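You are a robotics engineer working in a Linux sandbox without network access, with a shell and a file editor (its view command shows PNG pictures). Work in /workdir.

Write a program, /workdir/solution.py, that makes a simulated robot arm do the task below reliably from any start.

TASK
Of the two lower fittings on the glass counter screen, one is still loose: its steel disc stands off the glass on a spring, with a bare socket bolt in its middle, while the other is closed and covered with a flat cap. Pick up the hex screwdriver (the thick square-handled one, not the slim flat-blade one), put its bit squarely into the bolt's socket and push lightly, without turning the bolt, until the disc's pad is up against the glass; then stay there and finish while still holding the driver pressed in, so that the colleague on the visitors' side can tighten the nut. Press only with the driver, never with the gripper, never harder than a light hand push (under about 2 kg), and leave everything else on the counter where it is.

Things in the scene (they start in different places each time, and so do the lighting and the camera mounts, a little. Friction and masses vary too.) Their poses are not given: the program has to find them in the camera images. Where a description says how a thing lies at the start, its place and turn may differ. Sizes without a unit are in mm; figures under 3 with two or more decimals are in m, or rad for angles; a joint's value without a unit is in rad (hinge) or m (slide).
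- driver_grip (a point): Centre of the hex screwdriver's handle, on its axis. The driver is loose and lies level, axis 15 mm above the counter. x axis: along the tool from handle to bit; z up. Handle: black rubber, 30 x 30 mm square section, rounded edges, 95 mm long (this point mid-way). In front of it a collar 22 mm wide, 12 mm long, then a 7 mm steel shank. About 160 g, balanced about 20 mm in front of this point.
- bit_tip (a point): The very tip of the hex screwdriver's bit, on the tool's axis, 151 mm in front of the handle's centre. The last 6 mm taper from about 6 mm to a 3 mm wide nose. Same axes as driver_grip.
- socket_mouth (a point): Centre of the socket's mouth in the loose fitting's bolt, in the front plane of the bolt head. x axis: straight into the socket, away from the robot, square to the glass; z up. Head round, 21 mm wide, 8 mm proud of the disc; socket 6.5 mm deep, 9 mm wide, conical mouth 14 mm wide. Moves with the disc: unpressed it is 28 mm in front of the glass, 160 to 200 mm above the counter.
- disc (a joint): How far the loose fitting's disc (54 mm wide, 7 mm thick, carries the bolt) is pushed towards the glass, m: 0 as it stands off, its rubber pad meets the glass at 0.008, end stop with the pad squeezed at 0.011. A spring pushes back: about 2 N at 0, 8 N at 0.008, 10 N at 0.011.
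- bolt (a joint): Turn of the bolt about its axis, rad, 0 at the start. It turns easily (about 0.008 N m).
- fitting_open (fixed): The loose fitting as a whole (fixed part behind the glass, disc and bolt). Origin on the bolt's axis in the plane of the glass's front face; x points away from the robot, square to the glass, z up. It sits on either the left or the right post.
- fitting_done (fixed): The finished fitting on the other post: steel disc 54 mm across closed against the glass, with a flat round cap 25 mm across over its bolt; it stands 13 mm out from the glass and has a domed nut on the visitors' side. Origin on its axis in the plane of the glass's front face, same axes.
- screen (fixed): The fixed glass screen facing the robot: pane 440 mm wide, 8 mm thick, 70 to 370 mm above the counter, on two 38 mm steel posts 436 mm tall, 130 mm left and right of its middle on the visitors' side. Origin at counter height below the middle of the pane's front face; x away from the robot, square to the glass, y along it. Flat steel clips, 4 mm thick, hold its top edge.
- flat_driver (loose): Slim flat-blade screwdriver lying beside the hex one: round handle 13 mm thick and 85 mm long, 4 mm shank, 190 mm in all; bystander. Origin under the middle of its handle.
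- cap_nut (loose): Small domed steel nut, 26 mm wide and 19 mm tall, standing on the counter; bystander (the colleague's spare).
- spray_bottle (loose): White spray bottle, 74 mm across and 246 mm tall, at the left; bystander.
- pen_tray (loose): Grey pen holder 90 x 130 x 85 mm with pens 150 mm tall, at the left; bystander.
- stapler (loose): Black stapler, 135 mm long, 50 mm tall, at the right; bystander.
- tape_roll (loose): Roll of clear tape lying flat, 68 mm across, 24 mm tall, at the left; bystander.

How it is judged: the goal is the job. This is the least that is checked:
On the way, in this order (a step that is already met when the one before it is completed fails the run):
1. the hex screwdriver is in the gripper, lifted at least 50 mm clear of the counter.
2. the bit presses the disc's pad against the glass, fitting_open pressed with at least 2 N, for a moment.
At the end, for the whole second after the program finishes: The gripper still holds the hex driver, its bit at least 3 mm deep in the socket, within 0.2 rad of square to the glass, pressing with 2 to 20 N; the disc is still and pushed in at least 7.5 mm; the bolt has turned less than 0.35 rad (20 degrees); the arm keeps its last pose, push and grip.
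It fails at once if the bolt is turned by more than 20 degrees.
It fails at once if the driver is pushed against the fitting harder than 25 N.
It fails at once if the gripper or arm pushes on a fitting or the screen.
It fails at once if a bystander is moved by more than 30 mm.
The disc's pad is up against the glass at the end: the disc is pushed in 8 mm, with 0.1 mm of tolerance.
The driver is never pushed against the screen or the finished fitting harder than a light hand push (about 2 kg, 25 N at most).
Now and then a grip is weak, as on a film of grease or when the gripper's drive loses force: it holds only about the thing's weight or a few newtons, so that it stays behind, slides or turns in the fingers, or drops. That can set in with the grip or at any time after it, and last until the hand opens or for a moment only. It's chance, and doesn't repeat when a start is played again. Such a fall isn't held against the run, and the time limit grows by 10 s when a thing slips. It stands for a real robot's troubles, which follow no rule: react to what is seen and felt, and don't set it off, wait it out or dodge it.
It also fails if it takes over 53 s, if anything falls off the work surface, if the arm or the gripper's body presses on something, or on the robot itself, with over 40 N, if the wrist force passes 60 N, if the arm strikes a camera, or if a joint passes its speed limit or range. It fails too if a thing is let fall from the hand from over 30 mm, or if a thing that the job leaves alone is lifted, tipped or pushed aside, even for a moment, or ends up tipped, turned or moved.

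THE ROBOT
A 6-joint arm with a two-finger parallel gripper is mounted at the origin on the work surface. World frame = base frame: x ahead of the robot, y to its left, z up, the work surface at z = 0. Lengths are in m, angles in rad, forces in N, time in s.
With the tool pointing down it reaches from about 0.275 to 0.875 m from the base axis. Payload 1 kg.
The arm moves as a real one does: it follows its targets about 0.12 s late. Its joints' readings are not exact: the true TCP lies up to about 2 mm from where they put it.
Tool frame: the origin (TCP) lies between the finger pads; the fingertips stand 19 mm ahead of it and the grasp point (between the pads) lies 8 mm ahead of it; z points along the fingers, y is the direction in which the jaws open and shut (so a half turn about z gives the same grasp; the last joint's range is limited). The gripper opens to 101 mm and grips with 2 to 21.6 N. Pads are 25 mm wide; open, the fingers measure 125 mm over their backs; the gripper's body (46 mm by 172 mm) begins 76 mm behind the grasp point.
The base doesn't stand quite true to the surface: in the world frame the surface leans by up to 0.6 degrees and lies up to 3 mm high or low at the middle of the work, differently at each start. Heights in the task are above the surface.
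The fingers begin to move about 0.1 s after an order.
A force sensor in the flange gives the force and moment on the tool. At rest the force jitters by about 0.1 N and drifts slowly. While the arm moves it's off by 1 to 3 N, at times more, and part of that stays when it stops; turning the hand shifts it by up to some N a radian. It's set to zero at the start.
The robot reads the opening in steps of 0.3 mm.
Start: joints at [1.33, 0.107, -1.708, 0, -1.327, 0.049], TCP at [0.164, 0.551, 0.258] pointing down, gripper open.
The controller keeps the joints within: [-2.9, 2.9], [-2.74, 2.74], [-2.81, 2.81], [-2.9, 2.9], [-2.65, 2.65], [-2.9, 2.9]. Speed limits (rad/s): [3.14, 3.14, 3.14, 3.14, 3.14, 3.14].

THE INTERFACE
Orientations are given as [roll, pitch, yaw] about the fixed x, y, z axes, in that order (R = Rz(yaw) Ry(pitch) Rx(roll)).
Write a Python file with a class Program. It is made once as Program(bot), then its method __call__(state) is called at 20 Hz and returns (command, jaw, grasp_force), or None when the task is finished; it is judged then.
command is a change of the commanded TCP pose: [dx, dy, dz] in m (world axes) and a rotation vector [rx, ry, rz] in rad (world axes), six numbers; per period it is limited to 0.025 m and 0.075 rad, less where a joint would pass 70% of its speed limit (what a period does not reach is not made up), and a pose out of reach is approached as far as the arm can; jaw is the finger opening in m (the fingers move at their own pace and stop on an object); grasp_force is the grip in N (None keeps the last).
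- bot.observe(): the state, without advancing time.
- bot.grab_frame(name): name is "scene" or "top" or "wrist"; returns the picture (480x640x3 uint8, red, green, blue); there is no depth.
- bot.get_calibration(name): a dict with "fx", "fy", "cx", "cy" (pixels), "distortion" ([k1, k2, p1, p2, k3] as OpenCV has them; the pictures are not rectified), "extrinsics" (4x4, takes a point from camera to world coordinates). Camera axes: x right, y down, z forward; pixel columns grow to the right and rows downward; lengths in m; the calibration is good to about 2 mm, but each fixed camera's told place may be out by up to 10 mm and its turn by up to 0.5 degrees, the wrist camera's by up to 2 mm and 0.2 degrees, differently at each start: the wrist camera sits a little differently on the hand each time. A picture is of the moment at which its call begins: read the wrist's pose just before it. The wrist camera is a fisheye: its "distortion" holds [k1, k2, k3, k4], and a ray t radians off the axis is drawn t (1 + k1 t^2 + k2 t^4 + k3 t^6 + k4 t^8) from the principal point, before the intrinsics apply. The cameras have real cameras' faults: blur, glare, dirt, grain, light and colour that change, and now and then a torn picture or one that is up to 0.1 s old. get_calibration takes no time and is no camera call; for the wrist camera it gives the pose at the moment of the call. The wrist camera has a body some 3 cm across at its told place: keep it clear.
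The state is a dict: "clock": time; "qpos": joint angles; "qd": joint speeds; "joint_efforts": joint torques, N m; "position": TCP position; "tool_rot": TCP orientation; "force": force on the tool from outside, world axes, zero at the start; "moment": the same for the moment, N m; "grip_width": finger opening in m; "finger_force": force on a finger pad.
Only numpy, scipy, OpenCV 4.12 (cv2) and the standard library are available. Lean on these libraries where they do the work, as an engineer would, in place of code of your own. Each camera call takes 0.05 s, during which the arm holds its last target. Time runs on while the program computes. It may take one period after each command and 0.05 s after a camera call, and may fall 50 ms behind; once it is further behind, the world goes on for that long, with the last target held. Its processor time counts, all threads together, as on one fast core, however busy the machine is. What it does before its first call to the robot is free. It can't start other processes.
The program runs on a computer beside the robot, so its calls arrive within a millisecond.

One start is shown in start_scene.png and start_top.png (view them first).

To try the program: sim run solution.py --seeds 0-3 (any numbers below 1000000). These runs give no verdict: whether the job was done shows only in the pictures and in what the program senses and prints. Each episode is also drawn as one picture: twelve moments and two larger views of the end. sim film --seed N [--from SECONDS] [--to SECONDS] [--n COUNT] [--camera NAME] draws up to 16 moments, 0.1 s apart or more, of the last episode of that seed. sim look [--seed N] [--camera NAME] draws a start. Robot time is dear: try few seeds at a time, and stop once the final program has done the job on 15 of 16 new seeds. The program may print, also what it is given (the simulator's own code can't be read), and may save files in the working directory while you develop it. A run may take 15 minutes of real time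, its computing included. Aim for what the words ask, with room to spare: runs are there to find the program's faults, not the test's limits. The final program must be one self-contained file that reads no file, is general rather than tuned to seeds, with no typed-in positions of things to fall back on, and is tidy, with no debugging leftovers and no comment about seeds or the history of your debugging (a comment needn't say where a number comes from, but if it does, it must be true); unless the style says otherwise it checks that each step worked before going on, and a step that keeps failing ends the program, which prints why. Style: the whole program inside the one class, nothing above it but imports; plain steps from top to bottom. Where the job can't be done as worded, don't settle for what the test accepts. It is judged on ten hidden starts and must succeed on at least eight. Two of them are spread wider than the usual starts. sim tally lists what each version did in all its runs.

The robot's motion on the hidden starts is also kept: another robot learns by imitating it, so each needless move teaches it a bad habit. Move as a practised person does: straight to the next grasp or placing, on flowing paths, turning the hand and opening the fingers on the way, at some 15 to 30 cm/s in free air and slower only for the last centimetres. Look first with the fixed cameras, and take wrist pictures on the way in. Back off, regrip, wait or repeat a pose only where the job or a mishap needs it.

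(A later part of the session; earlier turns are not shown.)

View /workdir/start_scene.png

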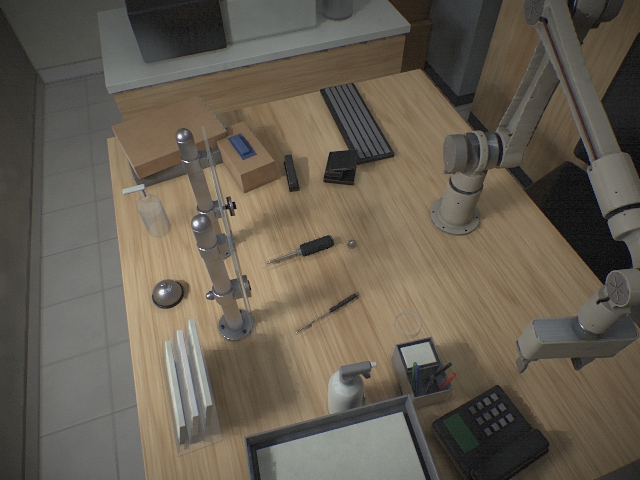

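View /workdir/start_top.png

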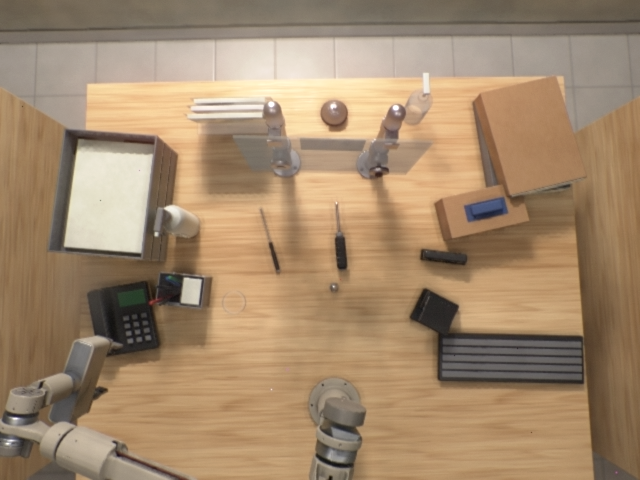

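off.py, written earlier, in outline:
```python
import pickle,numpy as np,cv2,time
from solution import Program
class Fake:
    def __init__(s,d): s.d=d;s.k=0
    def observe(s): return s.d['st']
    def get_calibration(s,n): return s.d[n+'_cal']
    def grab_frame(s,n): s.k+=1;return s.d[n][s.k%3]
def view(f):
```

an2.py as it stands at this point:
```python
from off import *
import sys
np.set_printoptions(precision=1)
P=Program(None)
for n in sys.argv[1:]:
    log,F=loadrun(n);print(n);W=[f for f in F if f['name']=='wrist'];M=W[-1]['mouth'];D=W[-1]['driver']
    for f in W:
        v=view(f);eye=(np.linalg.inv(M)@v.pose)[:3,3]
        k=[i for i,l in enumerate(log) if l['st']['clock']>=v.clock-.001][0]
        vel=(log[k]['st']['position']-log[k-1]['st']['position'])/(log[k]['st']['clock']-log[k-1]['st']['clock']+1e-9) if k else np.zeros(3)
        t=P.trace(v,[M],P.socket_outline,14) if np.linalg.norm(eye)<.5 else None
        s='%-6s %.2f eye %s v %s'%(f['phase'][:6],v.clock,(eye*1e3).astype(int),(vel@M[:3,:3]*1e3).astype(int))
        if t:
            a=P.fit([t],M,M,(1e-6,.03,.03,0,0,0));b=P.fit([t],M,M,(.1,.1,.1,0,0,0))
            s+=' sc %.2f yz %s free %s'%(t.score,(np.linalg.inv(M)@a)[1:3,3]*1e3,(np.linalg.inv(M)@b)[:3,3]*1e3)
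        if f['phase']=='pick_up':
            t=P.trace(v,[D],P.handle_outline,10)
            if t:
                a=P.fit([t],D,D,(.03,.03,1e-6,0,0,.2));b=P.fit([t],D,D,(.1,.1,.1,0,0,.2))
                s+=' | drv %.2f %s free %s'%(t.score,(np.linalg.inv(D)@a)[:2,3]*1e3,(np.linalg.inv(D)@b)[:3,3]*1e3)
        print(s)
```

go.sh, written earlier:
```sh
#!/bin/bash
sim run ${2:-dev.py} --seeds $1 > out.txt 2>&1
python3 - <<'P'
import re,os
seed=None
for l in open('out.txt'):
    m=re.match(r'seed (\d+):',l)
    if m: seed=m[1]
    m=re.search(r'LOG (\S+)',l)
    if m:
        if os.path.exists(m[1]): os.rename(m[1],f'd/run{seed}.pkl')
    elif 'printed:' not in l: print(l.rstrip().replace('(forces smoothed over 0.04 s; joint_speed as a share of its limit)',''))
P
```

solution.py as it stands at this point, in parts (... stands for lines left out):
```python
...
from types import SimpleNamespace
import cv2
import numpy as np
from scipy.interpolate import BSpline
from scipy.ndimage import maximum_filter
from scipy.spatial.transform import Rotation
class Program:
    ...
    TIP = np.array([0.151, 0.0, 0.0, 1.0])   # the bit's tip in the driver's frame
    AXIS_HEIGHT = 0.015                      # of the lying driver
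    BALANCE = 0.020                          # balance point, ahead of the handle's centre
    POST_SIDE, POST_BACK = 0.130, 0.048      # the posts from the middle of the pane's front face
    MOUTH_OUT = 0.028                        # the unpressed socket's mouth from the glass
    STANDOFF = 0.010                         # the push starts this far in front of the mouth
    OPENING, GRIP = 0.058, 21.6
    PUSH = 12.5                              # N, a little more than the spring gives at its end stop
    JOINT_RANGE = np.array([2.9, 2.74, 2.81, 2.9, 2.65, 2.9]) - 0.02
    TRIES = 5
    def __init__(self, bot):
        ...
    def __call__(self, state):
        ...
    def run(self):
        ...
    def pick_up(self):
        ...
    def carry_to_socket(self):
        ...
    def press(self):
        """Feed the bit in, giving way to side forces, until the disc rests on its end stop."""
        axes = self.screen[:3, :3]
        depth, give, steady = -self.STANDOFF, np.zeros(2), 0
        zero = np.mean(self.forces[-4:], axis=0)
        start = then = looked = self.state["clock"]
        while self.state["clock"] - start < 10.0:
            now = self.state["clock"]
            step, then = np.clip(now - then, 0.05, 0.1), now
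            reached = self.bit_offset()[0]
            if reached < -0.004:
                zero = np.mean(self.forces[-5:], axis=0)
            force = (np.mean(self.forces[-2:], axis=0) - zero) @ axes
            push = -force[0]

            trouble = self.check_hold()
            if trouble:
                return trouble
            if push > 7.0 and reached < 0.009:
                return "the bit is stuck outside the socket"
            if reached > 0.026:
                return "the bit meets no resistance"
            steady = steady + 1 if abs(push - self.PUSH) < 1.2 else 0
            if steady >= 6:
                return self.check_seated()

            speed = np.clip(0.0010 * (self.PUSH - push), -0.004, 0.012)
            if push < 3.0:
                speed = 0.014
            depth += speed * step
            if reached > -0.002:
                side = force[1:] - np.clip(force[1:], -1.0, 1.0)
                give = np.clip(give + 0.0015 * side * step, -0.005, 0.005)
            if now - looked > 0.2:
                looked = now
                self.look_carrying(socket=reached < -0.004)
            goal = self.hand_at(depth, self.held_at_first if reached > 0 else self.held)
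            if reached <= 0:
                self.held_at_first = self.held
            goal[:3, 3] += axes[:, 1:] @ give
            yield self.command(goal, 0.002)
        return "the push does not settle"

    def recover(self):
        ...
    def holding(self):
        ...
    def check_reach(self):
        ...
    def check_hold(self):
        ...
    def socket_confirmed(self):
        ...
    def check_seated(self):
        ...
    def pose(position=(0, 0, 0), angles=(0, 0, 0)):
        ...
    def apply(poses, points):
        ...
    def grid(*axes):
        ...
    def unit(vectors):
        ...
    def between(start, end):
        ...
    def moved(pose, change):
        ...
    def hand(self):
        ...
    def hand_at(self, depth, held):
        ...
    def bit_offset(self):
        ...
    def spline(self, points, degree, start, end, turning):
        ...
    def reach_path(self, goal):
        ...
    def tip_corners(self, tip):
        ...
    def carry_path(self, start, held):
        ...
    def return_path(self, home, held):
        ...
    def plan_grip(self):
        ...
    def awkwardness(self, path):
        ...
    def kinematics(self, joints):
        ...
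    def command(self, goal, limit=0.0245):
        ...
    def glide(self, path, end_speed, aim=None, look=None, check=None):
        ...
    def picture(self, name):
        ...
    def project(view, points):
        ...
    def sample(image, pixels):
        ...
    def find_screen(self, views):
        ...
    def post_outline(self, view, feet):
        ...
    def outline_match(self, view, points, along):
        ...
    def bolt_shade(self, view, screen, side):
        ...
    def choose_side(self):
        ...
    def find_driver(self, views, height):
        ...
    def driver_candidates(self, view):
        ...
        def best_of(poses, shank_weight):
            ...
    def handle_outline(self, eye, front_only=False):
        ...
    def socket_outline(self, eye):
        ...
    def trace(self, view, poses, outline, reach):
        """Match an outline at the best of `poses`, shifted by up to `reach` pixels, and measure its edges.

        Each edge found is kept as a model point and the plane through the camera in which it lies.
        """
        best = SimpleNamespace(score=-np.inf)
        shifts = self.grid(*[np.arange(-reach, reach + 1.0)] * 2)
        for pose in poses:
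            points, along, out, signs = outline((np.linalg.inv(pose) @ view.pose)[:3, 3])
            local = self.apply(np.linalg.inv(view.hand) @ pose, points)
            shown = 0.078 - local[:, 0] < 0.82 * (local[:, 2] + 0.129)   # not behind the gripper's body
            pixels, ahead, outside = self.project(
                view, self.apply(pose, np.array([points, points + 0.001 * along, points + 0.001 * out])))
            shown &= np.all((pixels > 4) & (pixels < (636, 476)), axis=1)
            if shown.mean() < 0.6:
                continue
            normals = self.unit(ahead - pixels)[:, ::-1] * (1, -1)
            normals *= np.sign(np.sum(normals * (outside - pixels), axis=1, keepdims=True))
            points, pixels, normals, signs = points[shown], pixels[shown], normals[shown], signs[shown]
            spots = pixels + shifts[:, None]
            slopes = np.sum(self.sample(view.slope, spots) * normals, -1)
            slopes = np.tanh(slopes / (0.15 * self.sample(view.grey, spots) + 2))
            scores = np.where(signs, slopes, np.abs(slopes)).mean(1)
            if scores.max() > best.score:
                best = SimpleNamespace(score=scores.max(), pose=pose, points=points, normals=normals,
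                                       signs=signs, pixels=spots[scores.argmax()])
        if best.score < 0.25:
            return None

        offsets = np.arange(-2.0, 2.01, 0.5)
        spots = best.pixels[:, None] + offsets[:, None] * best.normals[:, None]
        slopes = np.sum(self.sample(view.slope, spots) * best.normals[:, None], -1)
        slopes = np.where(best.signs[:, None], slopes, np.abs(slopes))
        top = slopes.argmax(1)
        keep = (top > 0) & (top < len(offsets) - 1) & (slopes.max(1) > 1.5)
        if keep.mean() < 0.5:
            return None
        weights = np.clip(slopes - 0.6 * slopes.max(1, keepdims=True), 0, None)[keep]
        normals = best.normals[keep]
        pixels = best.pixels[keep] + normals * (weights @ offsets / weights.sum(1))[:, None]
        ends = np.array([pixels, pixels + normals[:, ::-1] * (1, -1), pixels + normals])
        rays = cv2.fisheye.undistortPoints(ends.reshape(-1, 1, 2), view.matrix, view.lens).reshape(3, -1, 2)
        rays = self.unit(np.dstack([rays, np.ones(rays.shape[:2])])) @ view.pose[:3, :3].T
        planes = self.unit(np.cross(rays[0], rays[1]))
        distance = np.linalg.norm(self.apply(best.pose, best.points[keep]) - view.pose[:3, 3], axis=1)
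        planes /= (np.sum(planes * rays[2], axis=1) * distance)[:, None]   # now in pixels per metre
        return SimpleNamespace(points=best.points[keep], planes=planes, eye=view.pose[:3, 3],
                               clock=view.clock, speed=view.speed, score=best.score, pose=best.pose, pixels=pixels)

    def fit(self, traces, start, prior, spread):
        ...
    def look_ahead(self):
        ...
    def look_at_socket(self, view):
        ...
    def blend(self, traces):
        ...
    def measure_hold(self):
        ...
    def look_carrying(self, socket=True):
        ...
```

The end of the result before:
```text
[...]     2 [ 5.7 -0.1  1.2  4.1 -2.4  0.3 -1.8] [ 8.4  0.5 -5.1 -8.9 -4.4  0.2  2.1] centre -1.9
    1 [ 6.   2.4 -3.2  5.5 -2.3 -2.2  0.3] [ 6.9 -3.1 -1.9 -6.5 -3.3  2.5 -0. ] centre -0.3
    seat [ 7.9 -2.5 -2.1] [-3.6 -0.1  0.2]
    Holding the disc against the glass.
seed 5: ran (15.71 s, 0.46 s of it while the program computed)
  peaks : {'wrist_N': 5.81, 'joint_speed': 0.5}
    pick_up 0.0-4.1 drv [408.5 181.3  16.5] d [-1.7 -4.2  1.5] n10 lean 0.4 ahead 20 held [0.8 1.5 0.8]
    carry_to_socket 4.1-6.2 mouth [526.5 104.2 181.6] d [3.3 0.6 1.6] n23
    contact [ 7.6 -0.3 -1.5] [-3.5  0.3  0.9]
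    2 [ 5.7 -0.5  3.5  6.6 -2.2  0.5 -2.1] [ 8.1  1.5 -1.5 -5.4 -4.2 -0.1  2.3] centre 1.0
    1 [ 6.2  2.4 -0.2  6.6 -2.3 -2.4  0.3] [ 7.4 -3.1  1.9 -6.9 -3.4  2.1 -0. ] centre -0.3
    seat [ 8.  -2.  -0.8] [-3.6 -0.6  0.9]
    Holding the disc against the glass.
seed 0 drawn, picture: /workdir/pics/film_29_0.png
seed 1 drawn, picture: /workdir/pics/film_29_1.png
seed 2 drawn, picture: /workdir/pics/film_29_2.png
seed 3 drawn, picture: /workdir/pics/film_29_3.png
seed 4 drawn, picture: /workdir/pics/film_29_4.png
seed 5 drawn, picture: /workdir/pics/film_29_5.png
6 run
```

```bash
cd /workdir; cat > an4.py <<'E'
from off import *
import sys
P=Program(None);out=[];out2=[]
np.set_printoptions(precision=1)
def crop(f,c,w,h,k,t):
    o=(c.round()-[w//2,h//2]).astype(int)
    im=cv2.resize(cv2.getRectSubPix(f['im'][...,::-1].copy(),(w,h),(o[0]+(w-1)/2,o[1]+(h-1)/2)),None,fx=k,fy=k,interpolation=cv2.INTER_CUBIC)
    im=(255*(im/255)**.7).astype('u1')
    if t:
        for q in t.pixels: cv2.circle(im,tuple(((q-o+.5)*k).astype(int)),1,(0,255,0),-1)
    return im
for n in sys.argv[1:]:
    log,F=loadrun(n);W=[f for f in F if f['name']=='wrist'];k=[i for i,f in enumerate(W) if f['phase']=='press'][0]
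    M=W[-1]['mouth'];D=W[-1]['driver'];row=[]
    for f in [W[k-4],W[k+3]]:
        v=view(f);t=P.trace(v,[M],P.socket_outline,8);row.append(crop(f,P.project(v,M[None,:3,3])[0]-[0,6],64,64,7,t))
        print(n,t and (np.linalg.inv(M)@P.fit([t],M,M,(.1,.1,.1,0,0,0)))[:3,3]*1e3)
    out.append(np.hstack(row))
    k=[i for i,f in enumerate(W) if f['phase']!='pick_up'][0];row=[]
    for f in W[k-5:k-1]:
        v=view(f);t=P.trace(v,[D],P.handle_outline,8);row.append(crop(f,P.project(v,D[None,:3,3])[0],60,140,4,t))
    out2.append(np.hstack(row))
cv2.imwrite('pics/m.png',np.vstack([np.hstack(out[i:i+2]) for i in range(0,len(out),2)]))
cv2.imwrite('pics/m2.png',np.vstack([np.hstack(out2[i:i+2]) for i in range(0,len(out),2)]))
E
python3 an4.py 0 1 2 3 4 5
```

View /workdir/pics/m.png

View /workdir/pics/m2.png

```text
0 [-0.2  0.4  0.6]
0 [ 0.2 -0.  -0.3]
1 [-3.1 -0.5  2.2]
1 [ 0.6  0.2 -0.7]
2 [0.2 0.3 0. ]
2 [-0.4  0.   0.4]
3 [ 0.9  0.4 -0.1]
3 [ 0.9 -0.  -0.9]
4 [-0.3  0.3  0.2]
4 [ 0.4  0.2 -1. ]
5 [0.3 0.3 0.8]
5 [ 0.  -0.2  0.3]
```

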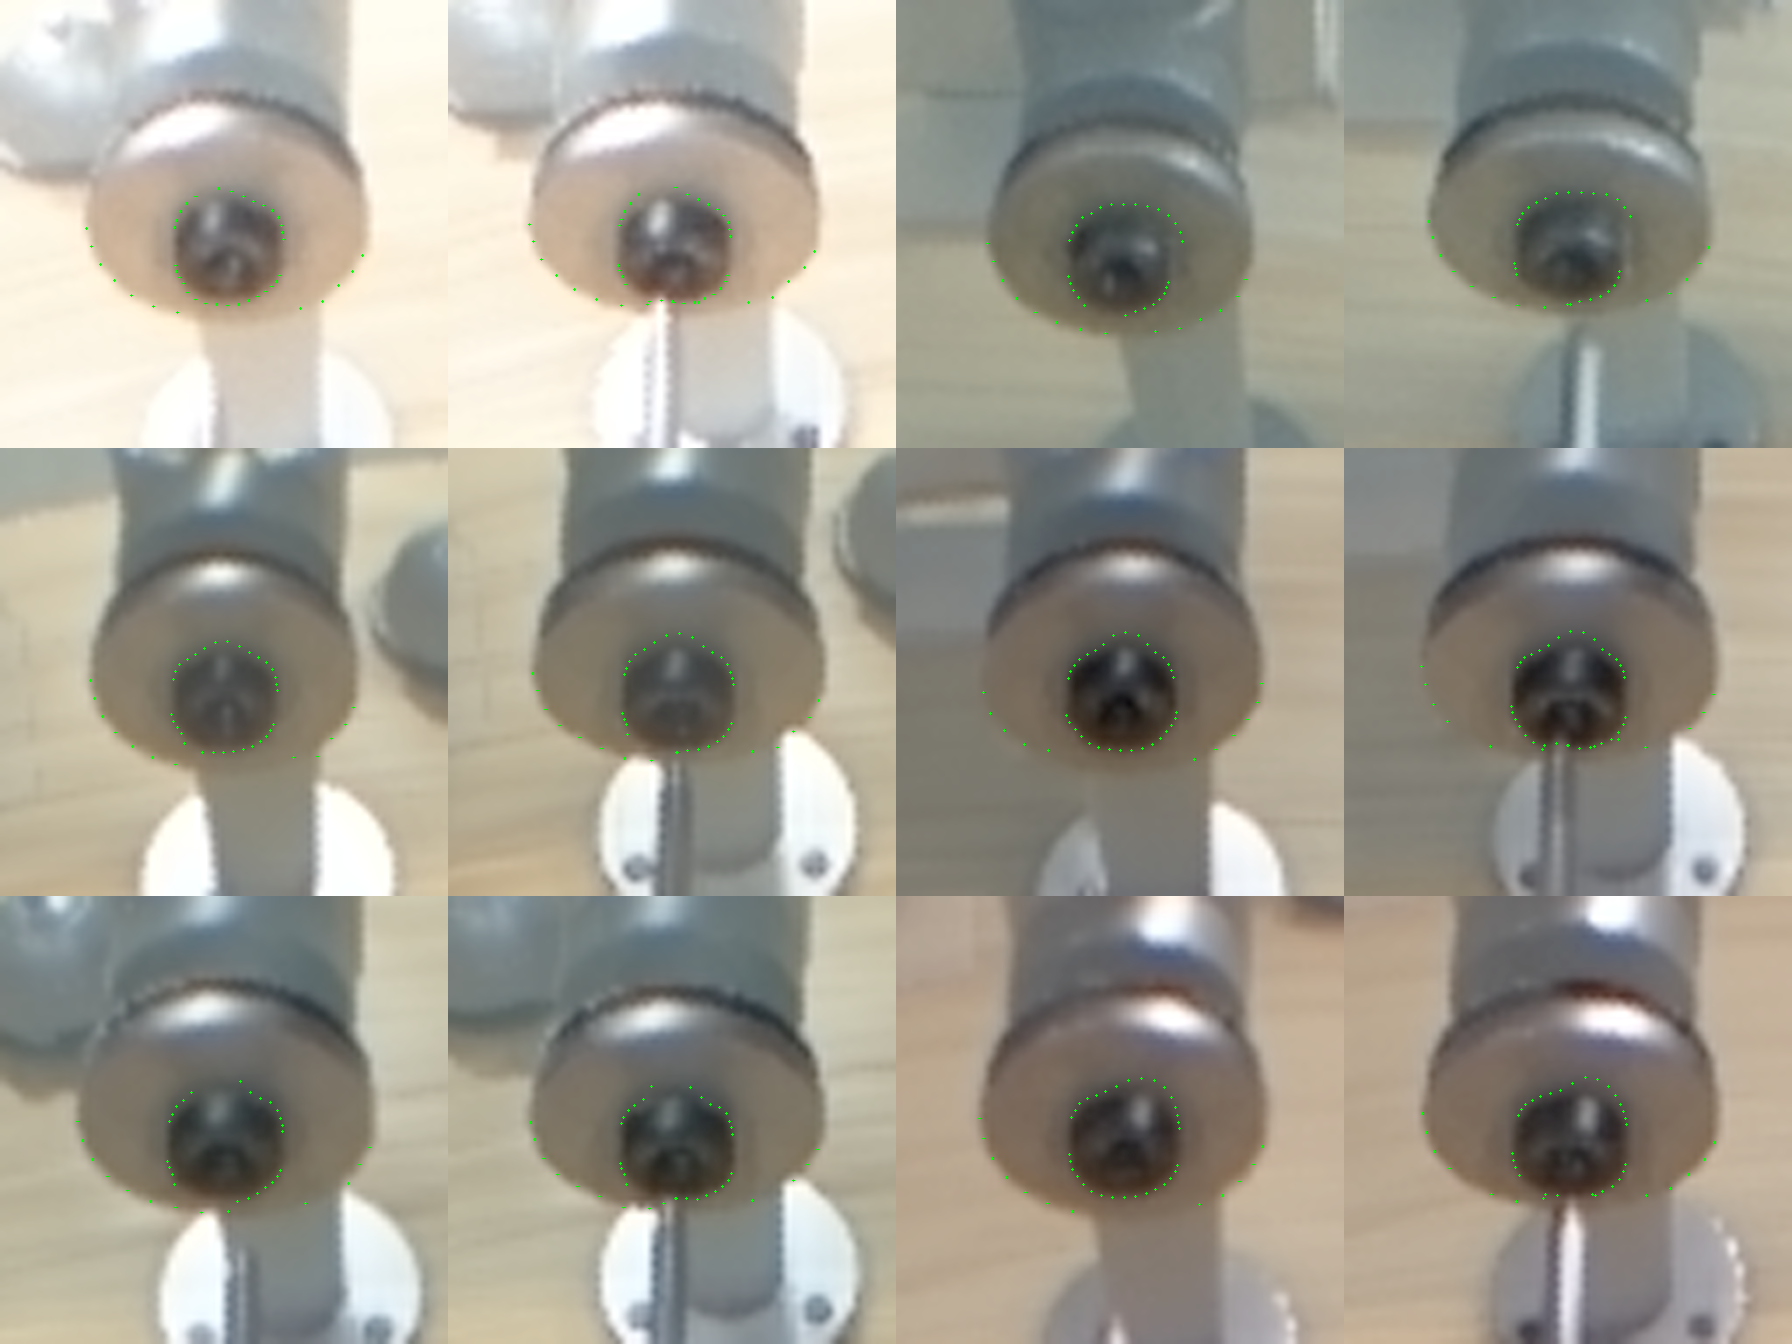

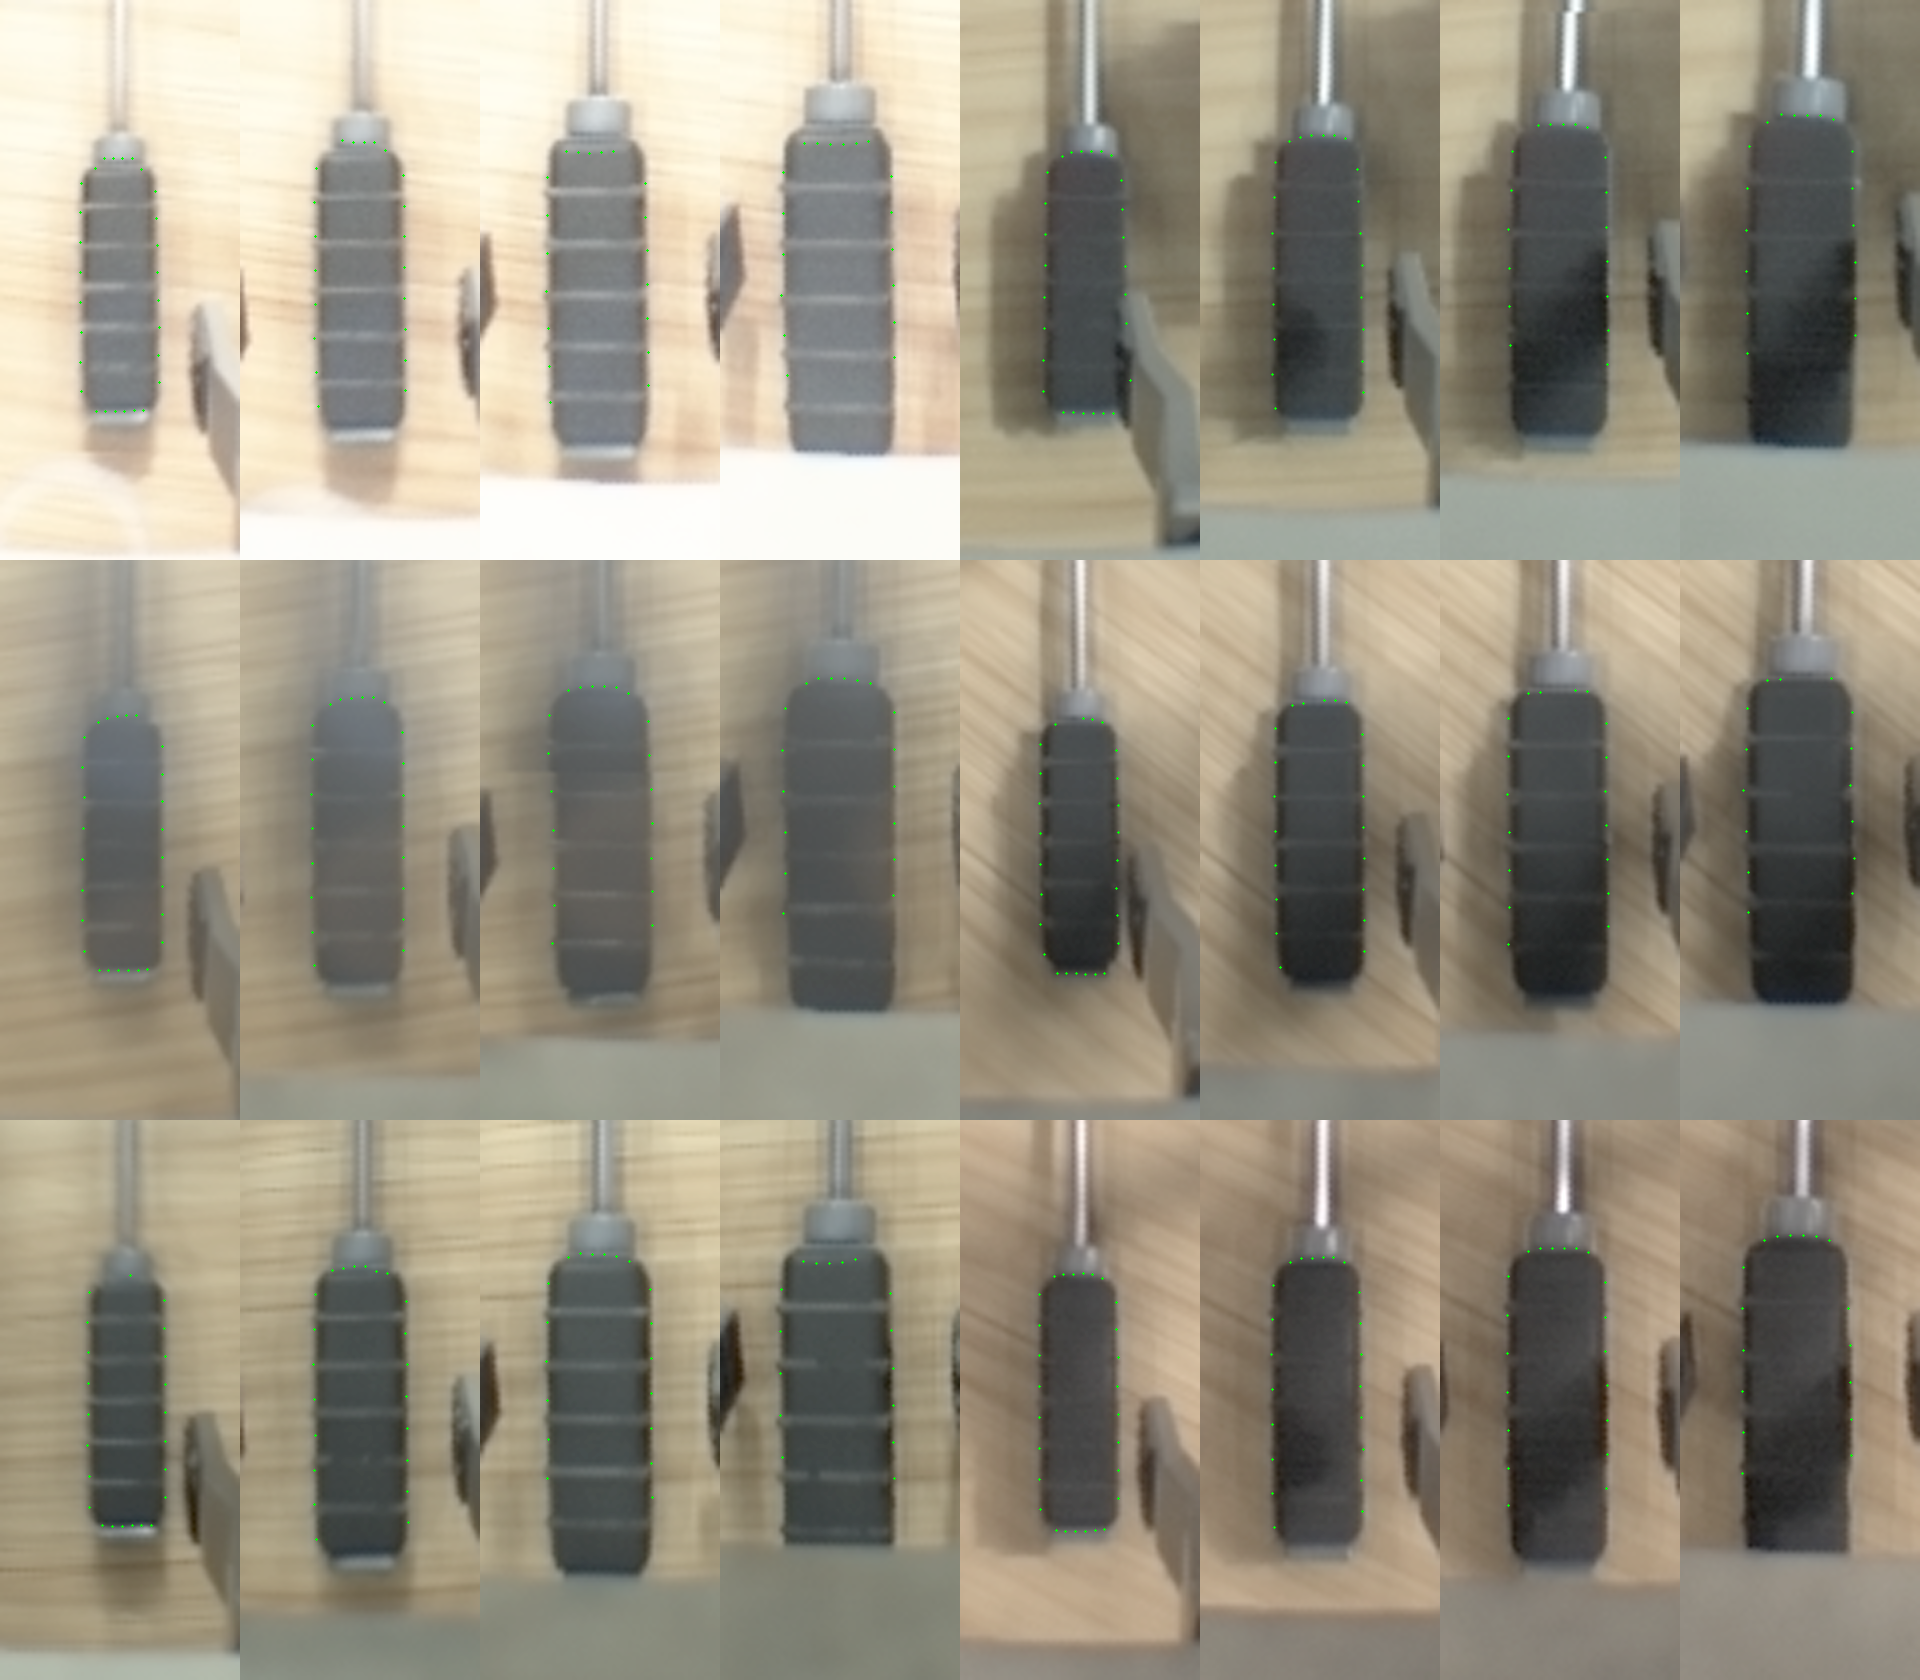

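```bash
cd /workdir; python3 - <<'E'
s=open('solution.py').read()
s=s.replace("""            speed = np.clip(0.0010 * (self.PUSH - push), -0.004, 0.012)
            if push < 3.0:
                speed = 0.014
            depth += speed * step
""","""            depth += np.clip(0.0022 * (self.PUSH - push), -0.004, 0.015) * step
            sag += (0.0005 * max(push, 0.0) - sag) * step / 0.15
""")
s=s.replace("depth, give, steady = -self.STANDOFF, np.zeros(2), 0","depth, give, sag, steady = -self.STANDOFF, np.zeros(2), 0.0, 0")
s=s.replace("np.clip(force[1:], -1.0, 1.0)","np.clip(force[1:], -0.6, 0.6)").replace("give + 0.0015 * side * step, -0.005, 0.005","give + 0.003 * side * step, -0.007, 0.007")
s=s.replace("axes[:, 1:] @ give\n","axes[:, 1:] @ (give + (0, sag))\n")
s=s.replace("< 0.82 * (local","< 1.0 * (local")
open('solution.py','w').write(s)
E
./go.sh 6-15 | grep -v drawn
```

```text
seed 6: ran (12.49 s, 0.64 s of it while the program computed)
  peaks : {'wrist_N': 11.69, 'joint_speed': 0.49}
    pick_up 0.0-5.4 drv [ 435.8 -212.    19.4] d [-7.8 -0.1  4.4] n11 lean 0.4 ahead 20 held [1.7 2.3 0.7]
    carry_to_socket 5.4-8.0 mouth [654.7  49.6 202.4] d [-6.9  0.4 22.4] n24
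    press 8.0-11.2 bit [18.1 -0.5 -1.6] slid 0.0 dip 0.0
    Holding the disc against the glass.
seed 7: ran (11.92 s, 0.62 s of it while the program computed)
  peaks : {'wrist_N': 12.41, 'joint_speed': 0.42}
    pick_up 0.0-4.9 drv [526.9  -7.7  17.5] d [ 7.2 -6.   2.5] n10 lean 0.4 ahead 20 held [ 2.1 -0.1  0.7]
    carry_to_socket 4.9-7.1 mouth [ 635.1 -166.7  165.2] d [  7.   -1.3 -14.8] n24
    press 7.1-10.6 bit [17.6  0.5 -2.3] slid 0.0 dip 0.0
    Holding the disc against the glass.
seed 8: ran (11.69 s, 0.69 s of it while the program computed)
  peaks : {'wrist_N': 11.77, 'joint_speed': 0.32}
    pick_up 0.0-4.3 drv [409.6 183.6  16.2] d [-3.9  2.7  1.2] n11 lean 0.4 ahead 20 held [0.5 0.3 0.7]
    carry_to_socket 4.3-7.1 mouth [663.6 -92.8 177.7] d [-4.6  7.4 -2.3] n22
    press 7.1-10.4 bit [17.6  0.4 -1.2] slid 0.0 dip 0.0
    Holding the disc against the glass.
seed 9: ran (12.57 s, 0.68 s of it while the program computed)
  peaks : {'wrist_N': 28.33, 'joint_speed': 0.49}
    pick_up 0.0-6.0 drv [ 531.6 -264.6   15.5] d [  0.  -12.9   0.5] n10 lean 0.4 ahead 20 held [-0.1  1.1  5.9]
    carry_to_socket 6.0-8.1 mouth [ 672.7 -139.   197.7] d [-4.1 -7.3 17.7] n19
    press 8.1-11.3 bit [19.8  0.6 -1.5] slid 0.0 dip 0.0
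    Holding the disc against the glass.
seed 10: ran (11.17 s, 0.52 s of it while the program computed)
  peaks : {'wrist_N': 11.87, 'joint_speed': 0.33}
    pick_up 0.0-4.3 drv [430.6 130.7  15.5] d [ 2.1 -5.5  0.5] n10 lean 0.4 ahead 20 held [ 1.2 -0.7  0.6]
    carry_to_socket 4.3-6.8 mouth [ 592.4 -131.6  189.1] d [ 0.6 -3.2  9.1] n22
    press 6.8-9.9 bit [17.6  0.2 -2.2] slid 0.0 dip 0.0
    Holding the disc against the glass.
seed 11: ran (12.12 s, 0.52 s of it while the program computed)
  peaks : {'wrist_N': 11.89, 'joint_speed': 0.5}
    pick_up 0.0-5.3 drv [ 426.9 -142.2   13.8] d [ 4.1 -0.9 -1.2] n10 lean 0.4 ahead 20 held [0.6 1.8 0.9]
    carry_to_socket 5.3-7.6 mouth [ 656.4 -181.4  185.7] d [3.7 0.5 5.7] n21
    press 7.6-10.8 bit [16.9  0.4 -1.3] slid 0.0 dip 0.0
    Holding the disc against the glass.
seed 12: ran (9.14 s, 0.54 s of it while the program computed)
  peaks : {'wrist_N': 9.74, 'joint_speed': 0.5}
    pick_up 0.0-4.1 drv [374.6 193.4  19.6] d [ -6.6 -12.6   4.6] n10 lean 0.4 ahead 20 held [-0.4  1.3  0.6]
    carry_to_socket 4.1-6.7 mouth [558.4 -57.4 178.1] d [ 26.  -28.   -1.9] n5
    press 6.7-7.8 bit [-1.1  0.2 -4.8] slid 0.0 dip 0.0 the bit is stuck outside the socket
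    Trouble: the bit is stuck outside the socket
    Giving up: the bit is stuck outside the socket
seed 13: ran (11.37 s, 0.57 s of it while the program computed)
  peaks : {'wrist_N': 12.74, 'joint_speed': 0.5}
    pick_up 0.0-4.4 drv [457.2 130.8  19.1] d [ 1.4 -7.2  4.1] n10 lean 0.4 ahead 20 held [-0.2  0.9  0.8]
    carry_to_socket 4.4-6.6 mouth [601.2 244.3 187.9] d [-1.  -2.3  7.9] n21
    press 6.6-10.1 bit [17.8 -0.1 -0.5] slid 0.0 dip 0.0
    Holding the disc against the glass.
seed 14: ran (10.92 s, 0.62 s of it while the program computed)
  peaks : {'wrist_N': 11.83, 'joint_speed': 0.42}
    pick_up 0.0-4.8 drv [420.1 133.2  12.3] d [  4.7 -15.5  -2.7] n11 lean 0.4 ahead 20 held [3.2 0.5 1.4]
    carry_to_socket 4.8-6.6 mouth [637.8  65.1 174.4] d [  3.3 -11.1  -5.6] n20
    press 6.6-9.6 bit [16.9 -0.6 -2.9] slid 0.0 dip 0.0
    Holding the disc against the glass.
seed 15: ran (12.1 s, 0.55 s of it while the program computed)
  peaks : {'wrist_N': 12.23, 'joint_speed': 0.54}
    pick_up 0.0-5.3 drv [ 484.1 -143.1   11.7] d [  6.3 -11.5  -3.3] n10 lean 0.4 ahead -25 held [ 1.  -0.5  0.9]
    carry_to_socket 5.3-7.8 mouth [524.3 -57.5 189.8] d [ 3.5 -0.5  9.8] n20
    press 7.8-10.8 bit [17.6 -0.3 -2.2] slid 0.0 dip 0.0
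    Holding the disc against the glass.
10 run
```

```bash
cd /workdir; python3 an2.py 12 | cut -c1-110; python3 - <<'E'
from off import *
log,F=loadrun(9)
for l in log:
    if 4.6<l['st']['clock']<6.5: print('%.2f'%l['st']['clock'],l['st']['position'],l['target'][:3,3],l['st']['force'],l['st']['grip_width'])
W=[f for f in F if f['name']=='wrist'];k=[i for i,f in enumerate(W) if f['phase']!='pick_up'][0]
a=[W[k-4]['im'],W[k-1]['im']]
log,F=loadrun(12);W=[f for f in F if f['name']=='wrist'];k=[i for i,f in enumerate(W) if f['phase']=='press'][0]
b=[W[5]['im'],W[k-3]['im']]
cv2.imwrite('pics/m.png',np.vstack([np.hstack(a),np.hstack(b)])[...,::-1])
E
```

View /workdir/pics/m.png

```text
12
pick_u 0.84 eye [-435  623  200] v [0 0 0]
pick_u 1.79 eye [-342  463  210] v [ 156 -253  -30] | drv 0.86 [ 6.2 -0.4] free [ 5.8 -1.5 -1.6]
pick_u 1.94 eye [-323  425  207] v [ 89 -70 -36] | drv 0.83 [9.1 1.5] free [ 7.3 -3.4 -8.4]
pick_u 2.09 eye [-304  386  203] v [ 81 -25 -51] | drv 0.86 [ 3.4 -1.4] free [4.  0.1 3.1]
pick_u 2.24 eye [-286  348  195] v [ 80 -61 -69] | drv 0.87 [ 2.9 -1.1] free [3.3 0.2 3.5]
pick_u 2.39 eye [-269  306  183] v [ 80 -93 -99] | drv 0.85 [ 1.8 -0.8] free [2.3 0.7 5.4]
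pick_u 2.54 eye [-253  272  167] v [  64  -82 -122] | drv 0.71 [ 1.7 -0.6] free [ 2.1 -1.8 -5.7]
pick_u 2.69 eye [-236  248  145] v [  38  -65 -152] | drv 0.63 [-0.4 -1.1] free [-0.1 -1.4 -2.9]
pick_u 2.84 eye [-219  234  117] v [  20  -32 -183] | drv 0.78 [-0.4  0.3] free [-0.4  0.3  2.9]
pick_u 2.99 eye [-203  229   84] v [  -6   -3 -205] | drv 0.80 [-0.5  0. ] free [-0.5 -0.   0.9]
pick_u 3.14 eye [-193  230   54] v [ -27   14 -172] | drv 0.77 [-0.4  0.3] free [-0.3  0.2  1.5]
pick_u 3.29 eye [-185  234   35] v [ -2  30 -96] | drv 0.75 [-0.3  0.1] free [-0.2 -0.   0.8]
pick_u 3.44 eye [-181  238   21] v [ -4  25 -69] | drv 0.73 [0.  0.4] free [ 0.8  1.2 -7.5]
pick_u 4.09 eye [-175  245    4] v [-2  3  0] | drv 0.67 [ 0.7 -1.4] free [ 0.6 -1.6  1.5]
carry_ 4.54 eye [-176  244   32] v [  3   1 172]
carry_ 4.69 eye [-177  246   55] v [11 10 97]
carry_ 4.84 eye [-187  237   61] v [-20 -59  33]
carry_ 4.99 eye [-195  220   74] v [ -1 -83  68] sc 0.60 yz [-20.5   6.1] free [ 22.7 -47.3  -3.8]
carry_ 5.14 eye [-203  191   89] v [   7 -130   83] sc 0.50 yz [1.6 5.9] free [ 4.5 -2.7  3.9]
carry_ 5.29 eye [-199  144  107] v [  36 -167   93] sc 0.58 yz [7.3 2.4] free [2.7 5.4 0.8]
carry_ 5.44 eye [-194   96  124] v [  43 -149  101] sc 0.52 yz [11.8 -1.6] free [ 1.6 11.  -2.7]
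carry_ 5.59 eye [-188   56  138] v [ 40 -97  81] sc 0.52 yz [17.7 -5.3] free [-5.3 18.9 -0.8]
carry_ 5.74 eye [-181   26  149] v [ 40 -72  62] sc 0.44 yz [19.6 -1.6] free [-9.7 20.5  5.7]
carry_ 5.89 eye [-172    2  157] v [ 45 -33  36]
carry_ 6.04 eye [-160  -10  160] v [47  2 14] sc 0.30 yz [ 20.5 -19.2] free [-19.2  15.8   2.1]
carry_ 6.19 eye [-148  -14  161] v [40  9  7] sc 0.34 yz [ 22.5 -25.7] free [-25.3  14.4   8. ]
carry_ 6.34 eye [-138  -16  162] v [30  7  6] sc 0.35 yz [ 6.1 28.4] free [16.7 10.  10.2]
carry_ 6.49 eye [-131  -17  162] v [19  5  2] sc 0.38 yz [ 8.1 29.1] free [20.3 12.9  6. ]
carry_ 6.64 eye [-127  -18  162] v [16  2 -1] sc 0.41 yz [11.4 28.2] free [24.6 20.4  0.2]
press  6.94 eye [-122  -18  162] v [14  0  1] sc 0.44 yz [13.8 29.3] free [33.9 22.4 -9.9]
press  7.14 eye [-119  -18  162] v [13  0  0] sc 0.45 yz [13.8 28.4] free [27.3 21.9 -2.3]
press  7.34 eye [-116  -18  162] v [13  0  0] sc 0.44 yz [13.9 28.8] free [26.7 21.4 -3.3]
press  7.59 eye [-113  -18  161] v [  2   4 -14] sc 0.46 yz [12.2 27.4] free [24.6 21.2 -2.1]
4.67 [ 0.521 -0.256  0.088] [ 0.533 -0.258  0.062] [ 1.456 -4.139 -1.669] 0.058028
4.72 [ 0.52  -0.256  0.081] [ 0.538 -0.258  0.051] [-5.747 -2.042  0.339] 0.058028
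4.83 [ 0.531 -0.259  0.065] [ 0.539 -0.258  0.047] [ 1.097 -2.89  -1.203] 0.058028
4.88 [ 0.53  -0.258  0.06 ] [ 0.542 -0.257  0.039] [-4.743 -1.367  0.62 ] 0.058028
4.97 [ 0.537 -0.258  0.049] [ 0.543 -0.256  0.036] [-0.331 -2.365 -1.247] 0.058028
5.03 [ 0.536 -0.257  0.045] [ 0.545 -0.255  0.03 ] [-3.19  -1.686  0.061] 0.058028
5.12 [ 0.542 -0.257  0.038] [ 0.545 -0.255  0.028] [-0.509 -1.878 -0.825] 0.058028
5.17 [ 0.542 -0.256  0.036] [ 0.545 -0.255  0.028] [-6.644 -1.151  6.276] 0.058028
5.22 [ 0.543 -0.256  0.036] [ 0.545 -0.255  0.028] [-14.55    1.315  15.41 ] 0.058028
5.28 [ 0.543 -0.256  0.036] [ 0.545 -0.255  0.028] [-18.318   2.257  19.926] 0.058028
5.33 [ 0.543 -0.256  0.036] [ 0.545 -0.255  0.028] [-19.518   2.49   20.963] 0.057702
5.38 [ 0.543 -0.256  0.036] [ 0.545 -0.255  0.028] [-19.73    2.682  20.86 ] 0.057702
5.42 [ 0.543 -0.256  0.036] [ 0.545 -0.255  0.028] [-19.55    2.624  20.69 ] 0.057702
5.47 [ 0.543 -0.256  0.036] [ 0.545 -0.255  0.028] [-19.649   3.103  20.665] 0.057702
5.53 [ 0.543 -0.256  0.036] [ 0.545 -0.255  0.028] [-19.914   2.578  20.858] 0.057702
5.58 [ 0.543 -0.256  0.036] [ 0.545 -0.255  0.028] [-19.814   2.88   20.665] 0.057702
5.62 [ 0.543 -0.256  0.036] [ 0.545 -0.255  0.028] [-19.945   2.438  21.197] 0.057702
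5.67 [ 0.543 -0.256  0.036] [ 0.545 -0.255  0.028] [-19.884   2.772  20.626] 0.057702
5.72 [ 0.543 -0.256  0.036] [ 0.545 -0.255  0.028] [-19.932   2.668  21.02 ] 0.057702
5.78 [ 0.543 -0.256  0.036] [ 0.545 -0.255  0.028] [-19.81    2.642  20.785] 0.057702
5.83 [ 0.544 -0.258  0.035] [ 0.545 -0.255  0.028] [-16.328  -0.227  16.705] 0.054768000000000004
5.88 [ 0.546 -0.26   0.035] [ 0.545 -0.255  0.028] [-11.608  -3.065  11.352] 0.0489
5.92 [ 0.548 -0.262  0.035] [ 0.545 -0.255  0.028] [-3.34  -3.324  7.712] 0.04238
5.97 [ 0.551 -0.261  0.035] [ 0.545 -0.255  0.028] [ 1.626 -3.559  2.532] 0.035534
6.03 [ 0.55  -0.258  0.034] [ 0.55  -0.258  0.035] [ 1.267 -1.974  1.911] 0.029992
6.12 [ 0.55  -0.258  0.034] [ 0.55  -0.258  0.038] [-1.865 -3.272  6.225] 0.029992
6.17 [ 0.55  -0.258  0.034] [ 0.549 -0.258  0.043] [-1.593 -2.978  4.04 ] 0.029992
6.22 [ 0.549 -0.258  0.034] [ 0.546 -0.259  0.057] [-0.171 -2.932 -1.522] 0.029992
6.33 [ 0.545 -0.255  0.036] [ 0.542 -0.259  0.065] [-2.888 -1.035 -3.146] 0.029992
6.38 [ 0.546 -0.255  0.04 ] [ 0.523 -0.256  0.079] [ 0.962 -2.21  -5.391] 0.029992
6.47 [ 0.542 -0.256  0.059] [ 0.516 -0.25   0.087] [-3.085 -0.315 -0.714] 0.029992
```

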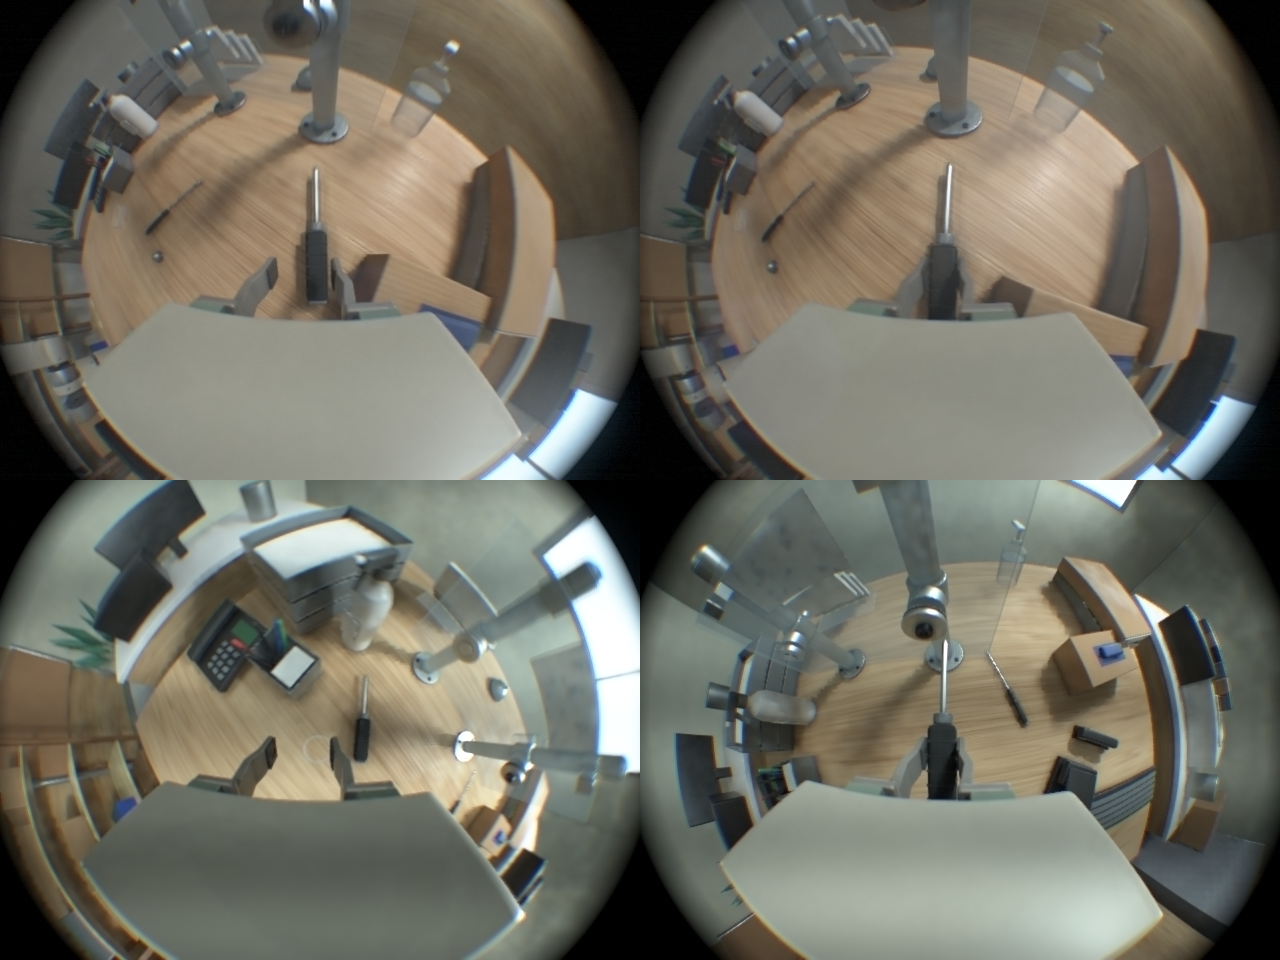

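```bash
cd /workdir; cat > ev.py <<'E'
from off import *
import sys,os
np.set_printoptions(precision=1)
P=Program(None)
def prep(n):
    log,F=loadrun(n);W=[f for f in F if f['name']=='wrist'];r=SimpleNamespace(n=n,log=log)
    r.V=[view(f) for f in W]
    for v,f in zip(r.V,W): v.phase=f['phase']
    L=[l for l in log if l['phase']=='press'];r.M=L[-1]['mouth'];r.H=L[0]['held'];r.D=W[-1]['driver']
    hand=lambda l:P.pose(l['st']['position'],l['st']['tool_rot'])
    bit=lambda l:(np.linalg.inv(r.M)@hand(l)@r.H@P.TIP)[:3]
    z=np.mean([l['st']['force'] for l in L if bit(l)[0]<-.003][-6:],0)
    S=[l for l in log if l['phase']=='seat']
    if S: r.end=hand(S[-1]);r.depth=.0065+(-(S[-1]['st']['force']-z)@r.M[:3,0]-2)/750
    else: r.end=hand(L[-1]);r.depth=.0175
    r.gh=hand([l for l in log if l['phase']=='pick_up'][-1])
    r.near=[v for v in r.V if v.phase!='pick_up' and -.05<(np.linalg.inv(r.M)@v.hand@r.H@P.TIP)[0]<-.003 and abs((np.linalg.inv(r.M)@v.hand@r.H@P.TIP)[2])<.01]
    return r
from types import SimpleNamespace
def err(r,M=None,H=None):
    M=r.M if M is None else M;H=r.H if H is None else H
    return ((np.linalg.inv(M)@r.end@H@P.TIP)[0]-r.depth)*1e3
if __name__=='__main__':
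  R=[prep(n) for n in range(16) if n!=12]
  # mean rectified picture of the fitting, and radial profiles
  out=[]
  for r in R:
    v=r.near[-3];eye=(np.linalg.inv(r.M)@v.pose)[:3,3];e=P.unit(eye);a=P.unit(np.cross(e,[0,0,1]));b=np.cross(e,a)
    g=np.arange(-.04,.04,.00025);G=P.grid(g,g);X=(np.array([.012,0,0])+G[:,:1]*b+G[:,1:]*-a).reshape(len(g),len(g),3)
    o=P.sample(v.image,P.project(v,P.apply(r.M,X)));out.append(255*(o/np.percentile(o,99)).clip(0,1)**.8)
    print(r.n,'%.1f'%err(r),len(r.near))
  out.append(np.mean(out,0))
  cv2.imwrite('pics/m.png',np.vstack([np.hstack(out[i:i+4]) for i in range(0,16,4)])[...,::-1].astype('u1'))
E
python3 ev.py
```

View /workdir/pics/m.png

```text
0 1.3 14
1 7.3 13
2 1.7 13
3 -3.4 14
4 -0.6 15
5 -0.6 14
6 0.6 7
7 0.1 9
8 0.1 7
9 2.3 7
10 0.1 7
11 -0.6 8
13 0.3 7
14 -0.6 7
15 0.1 7
```

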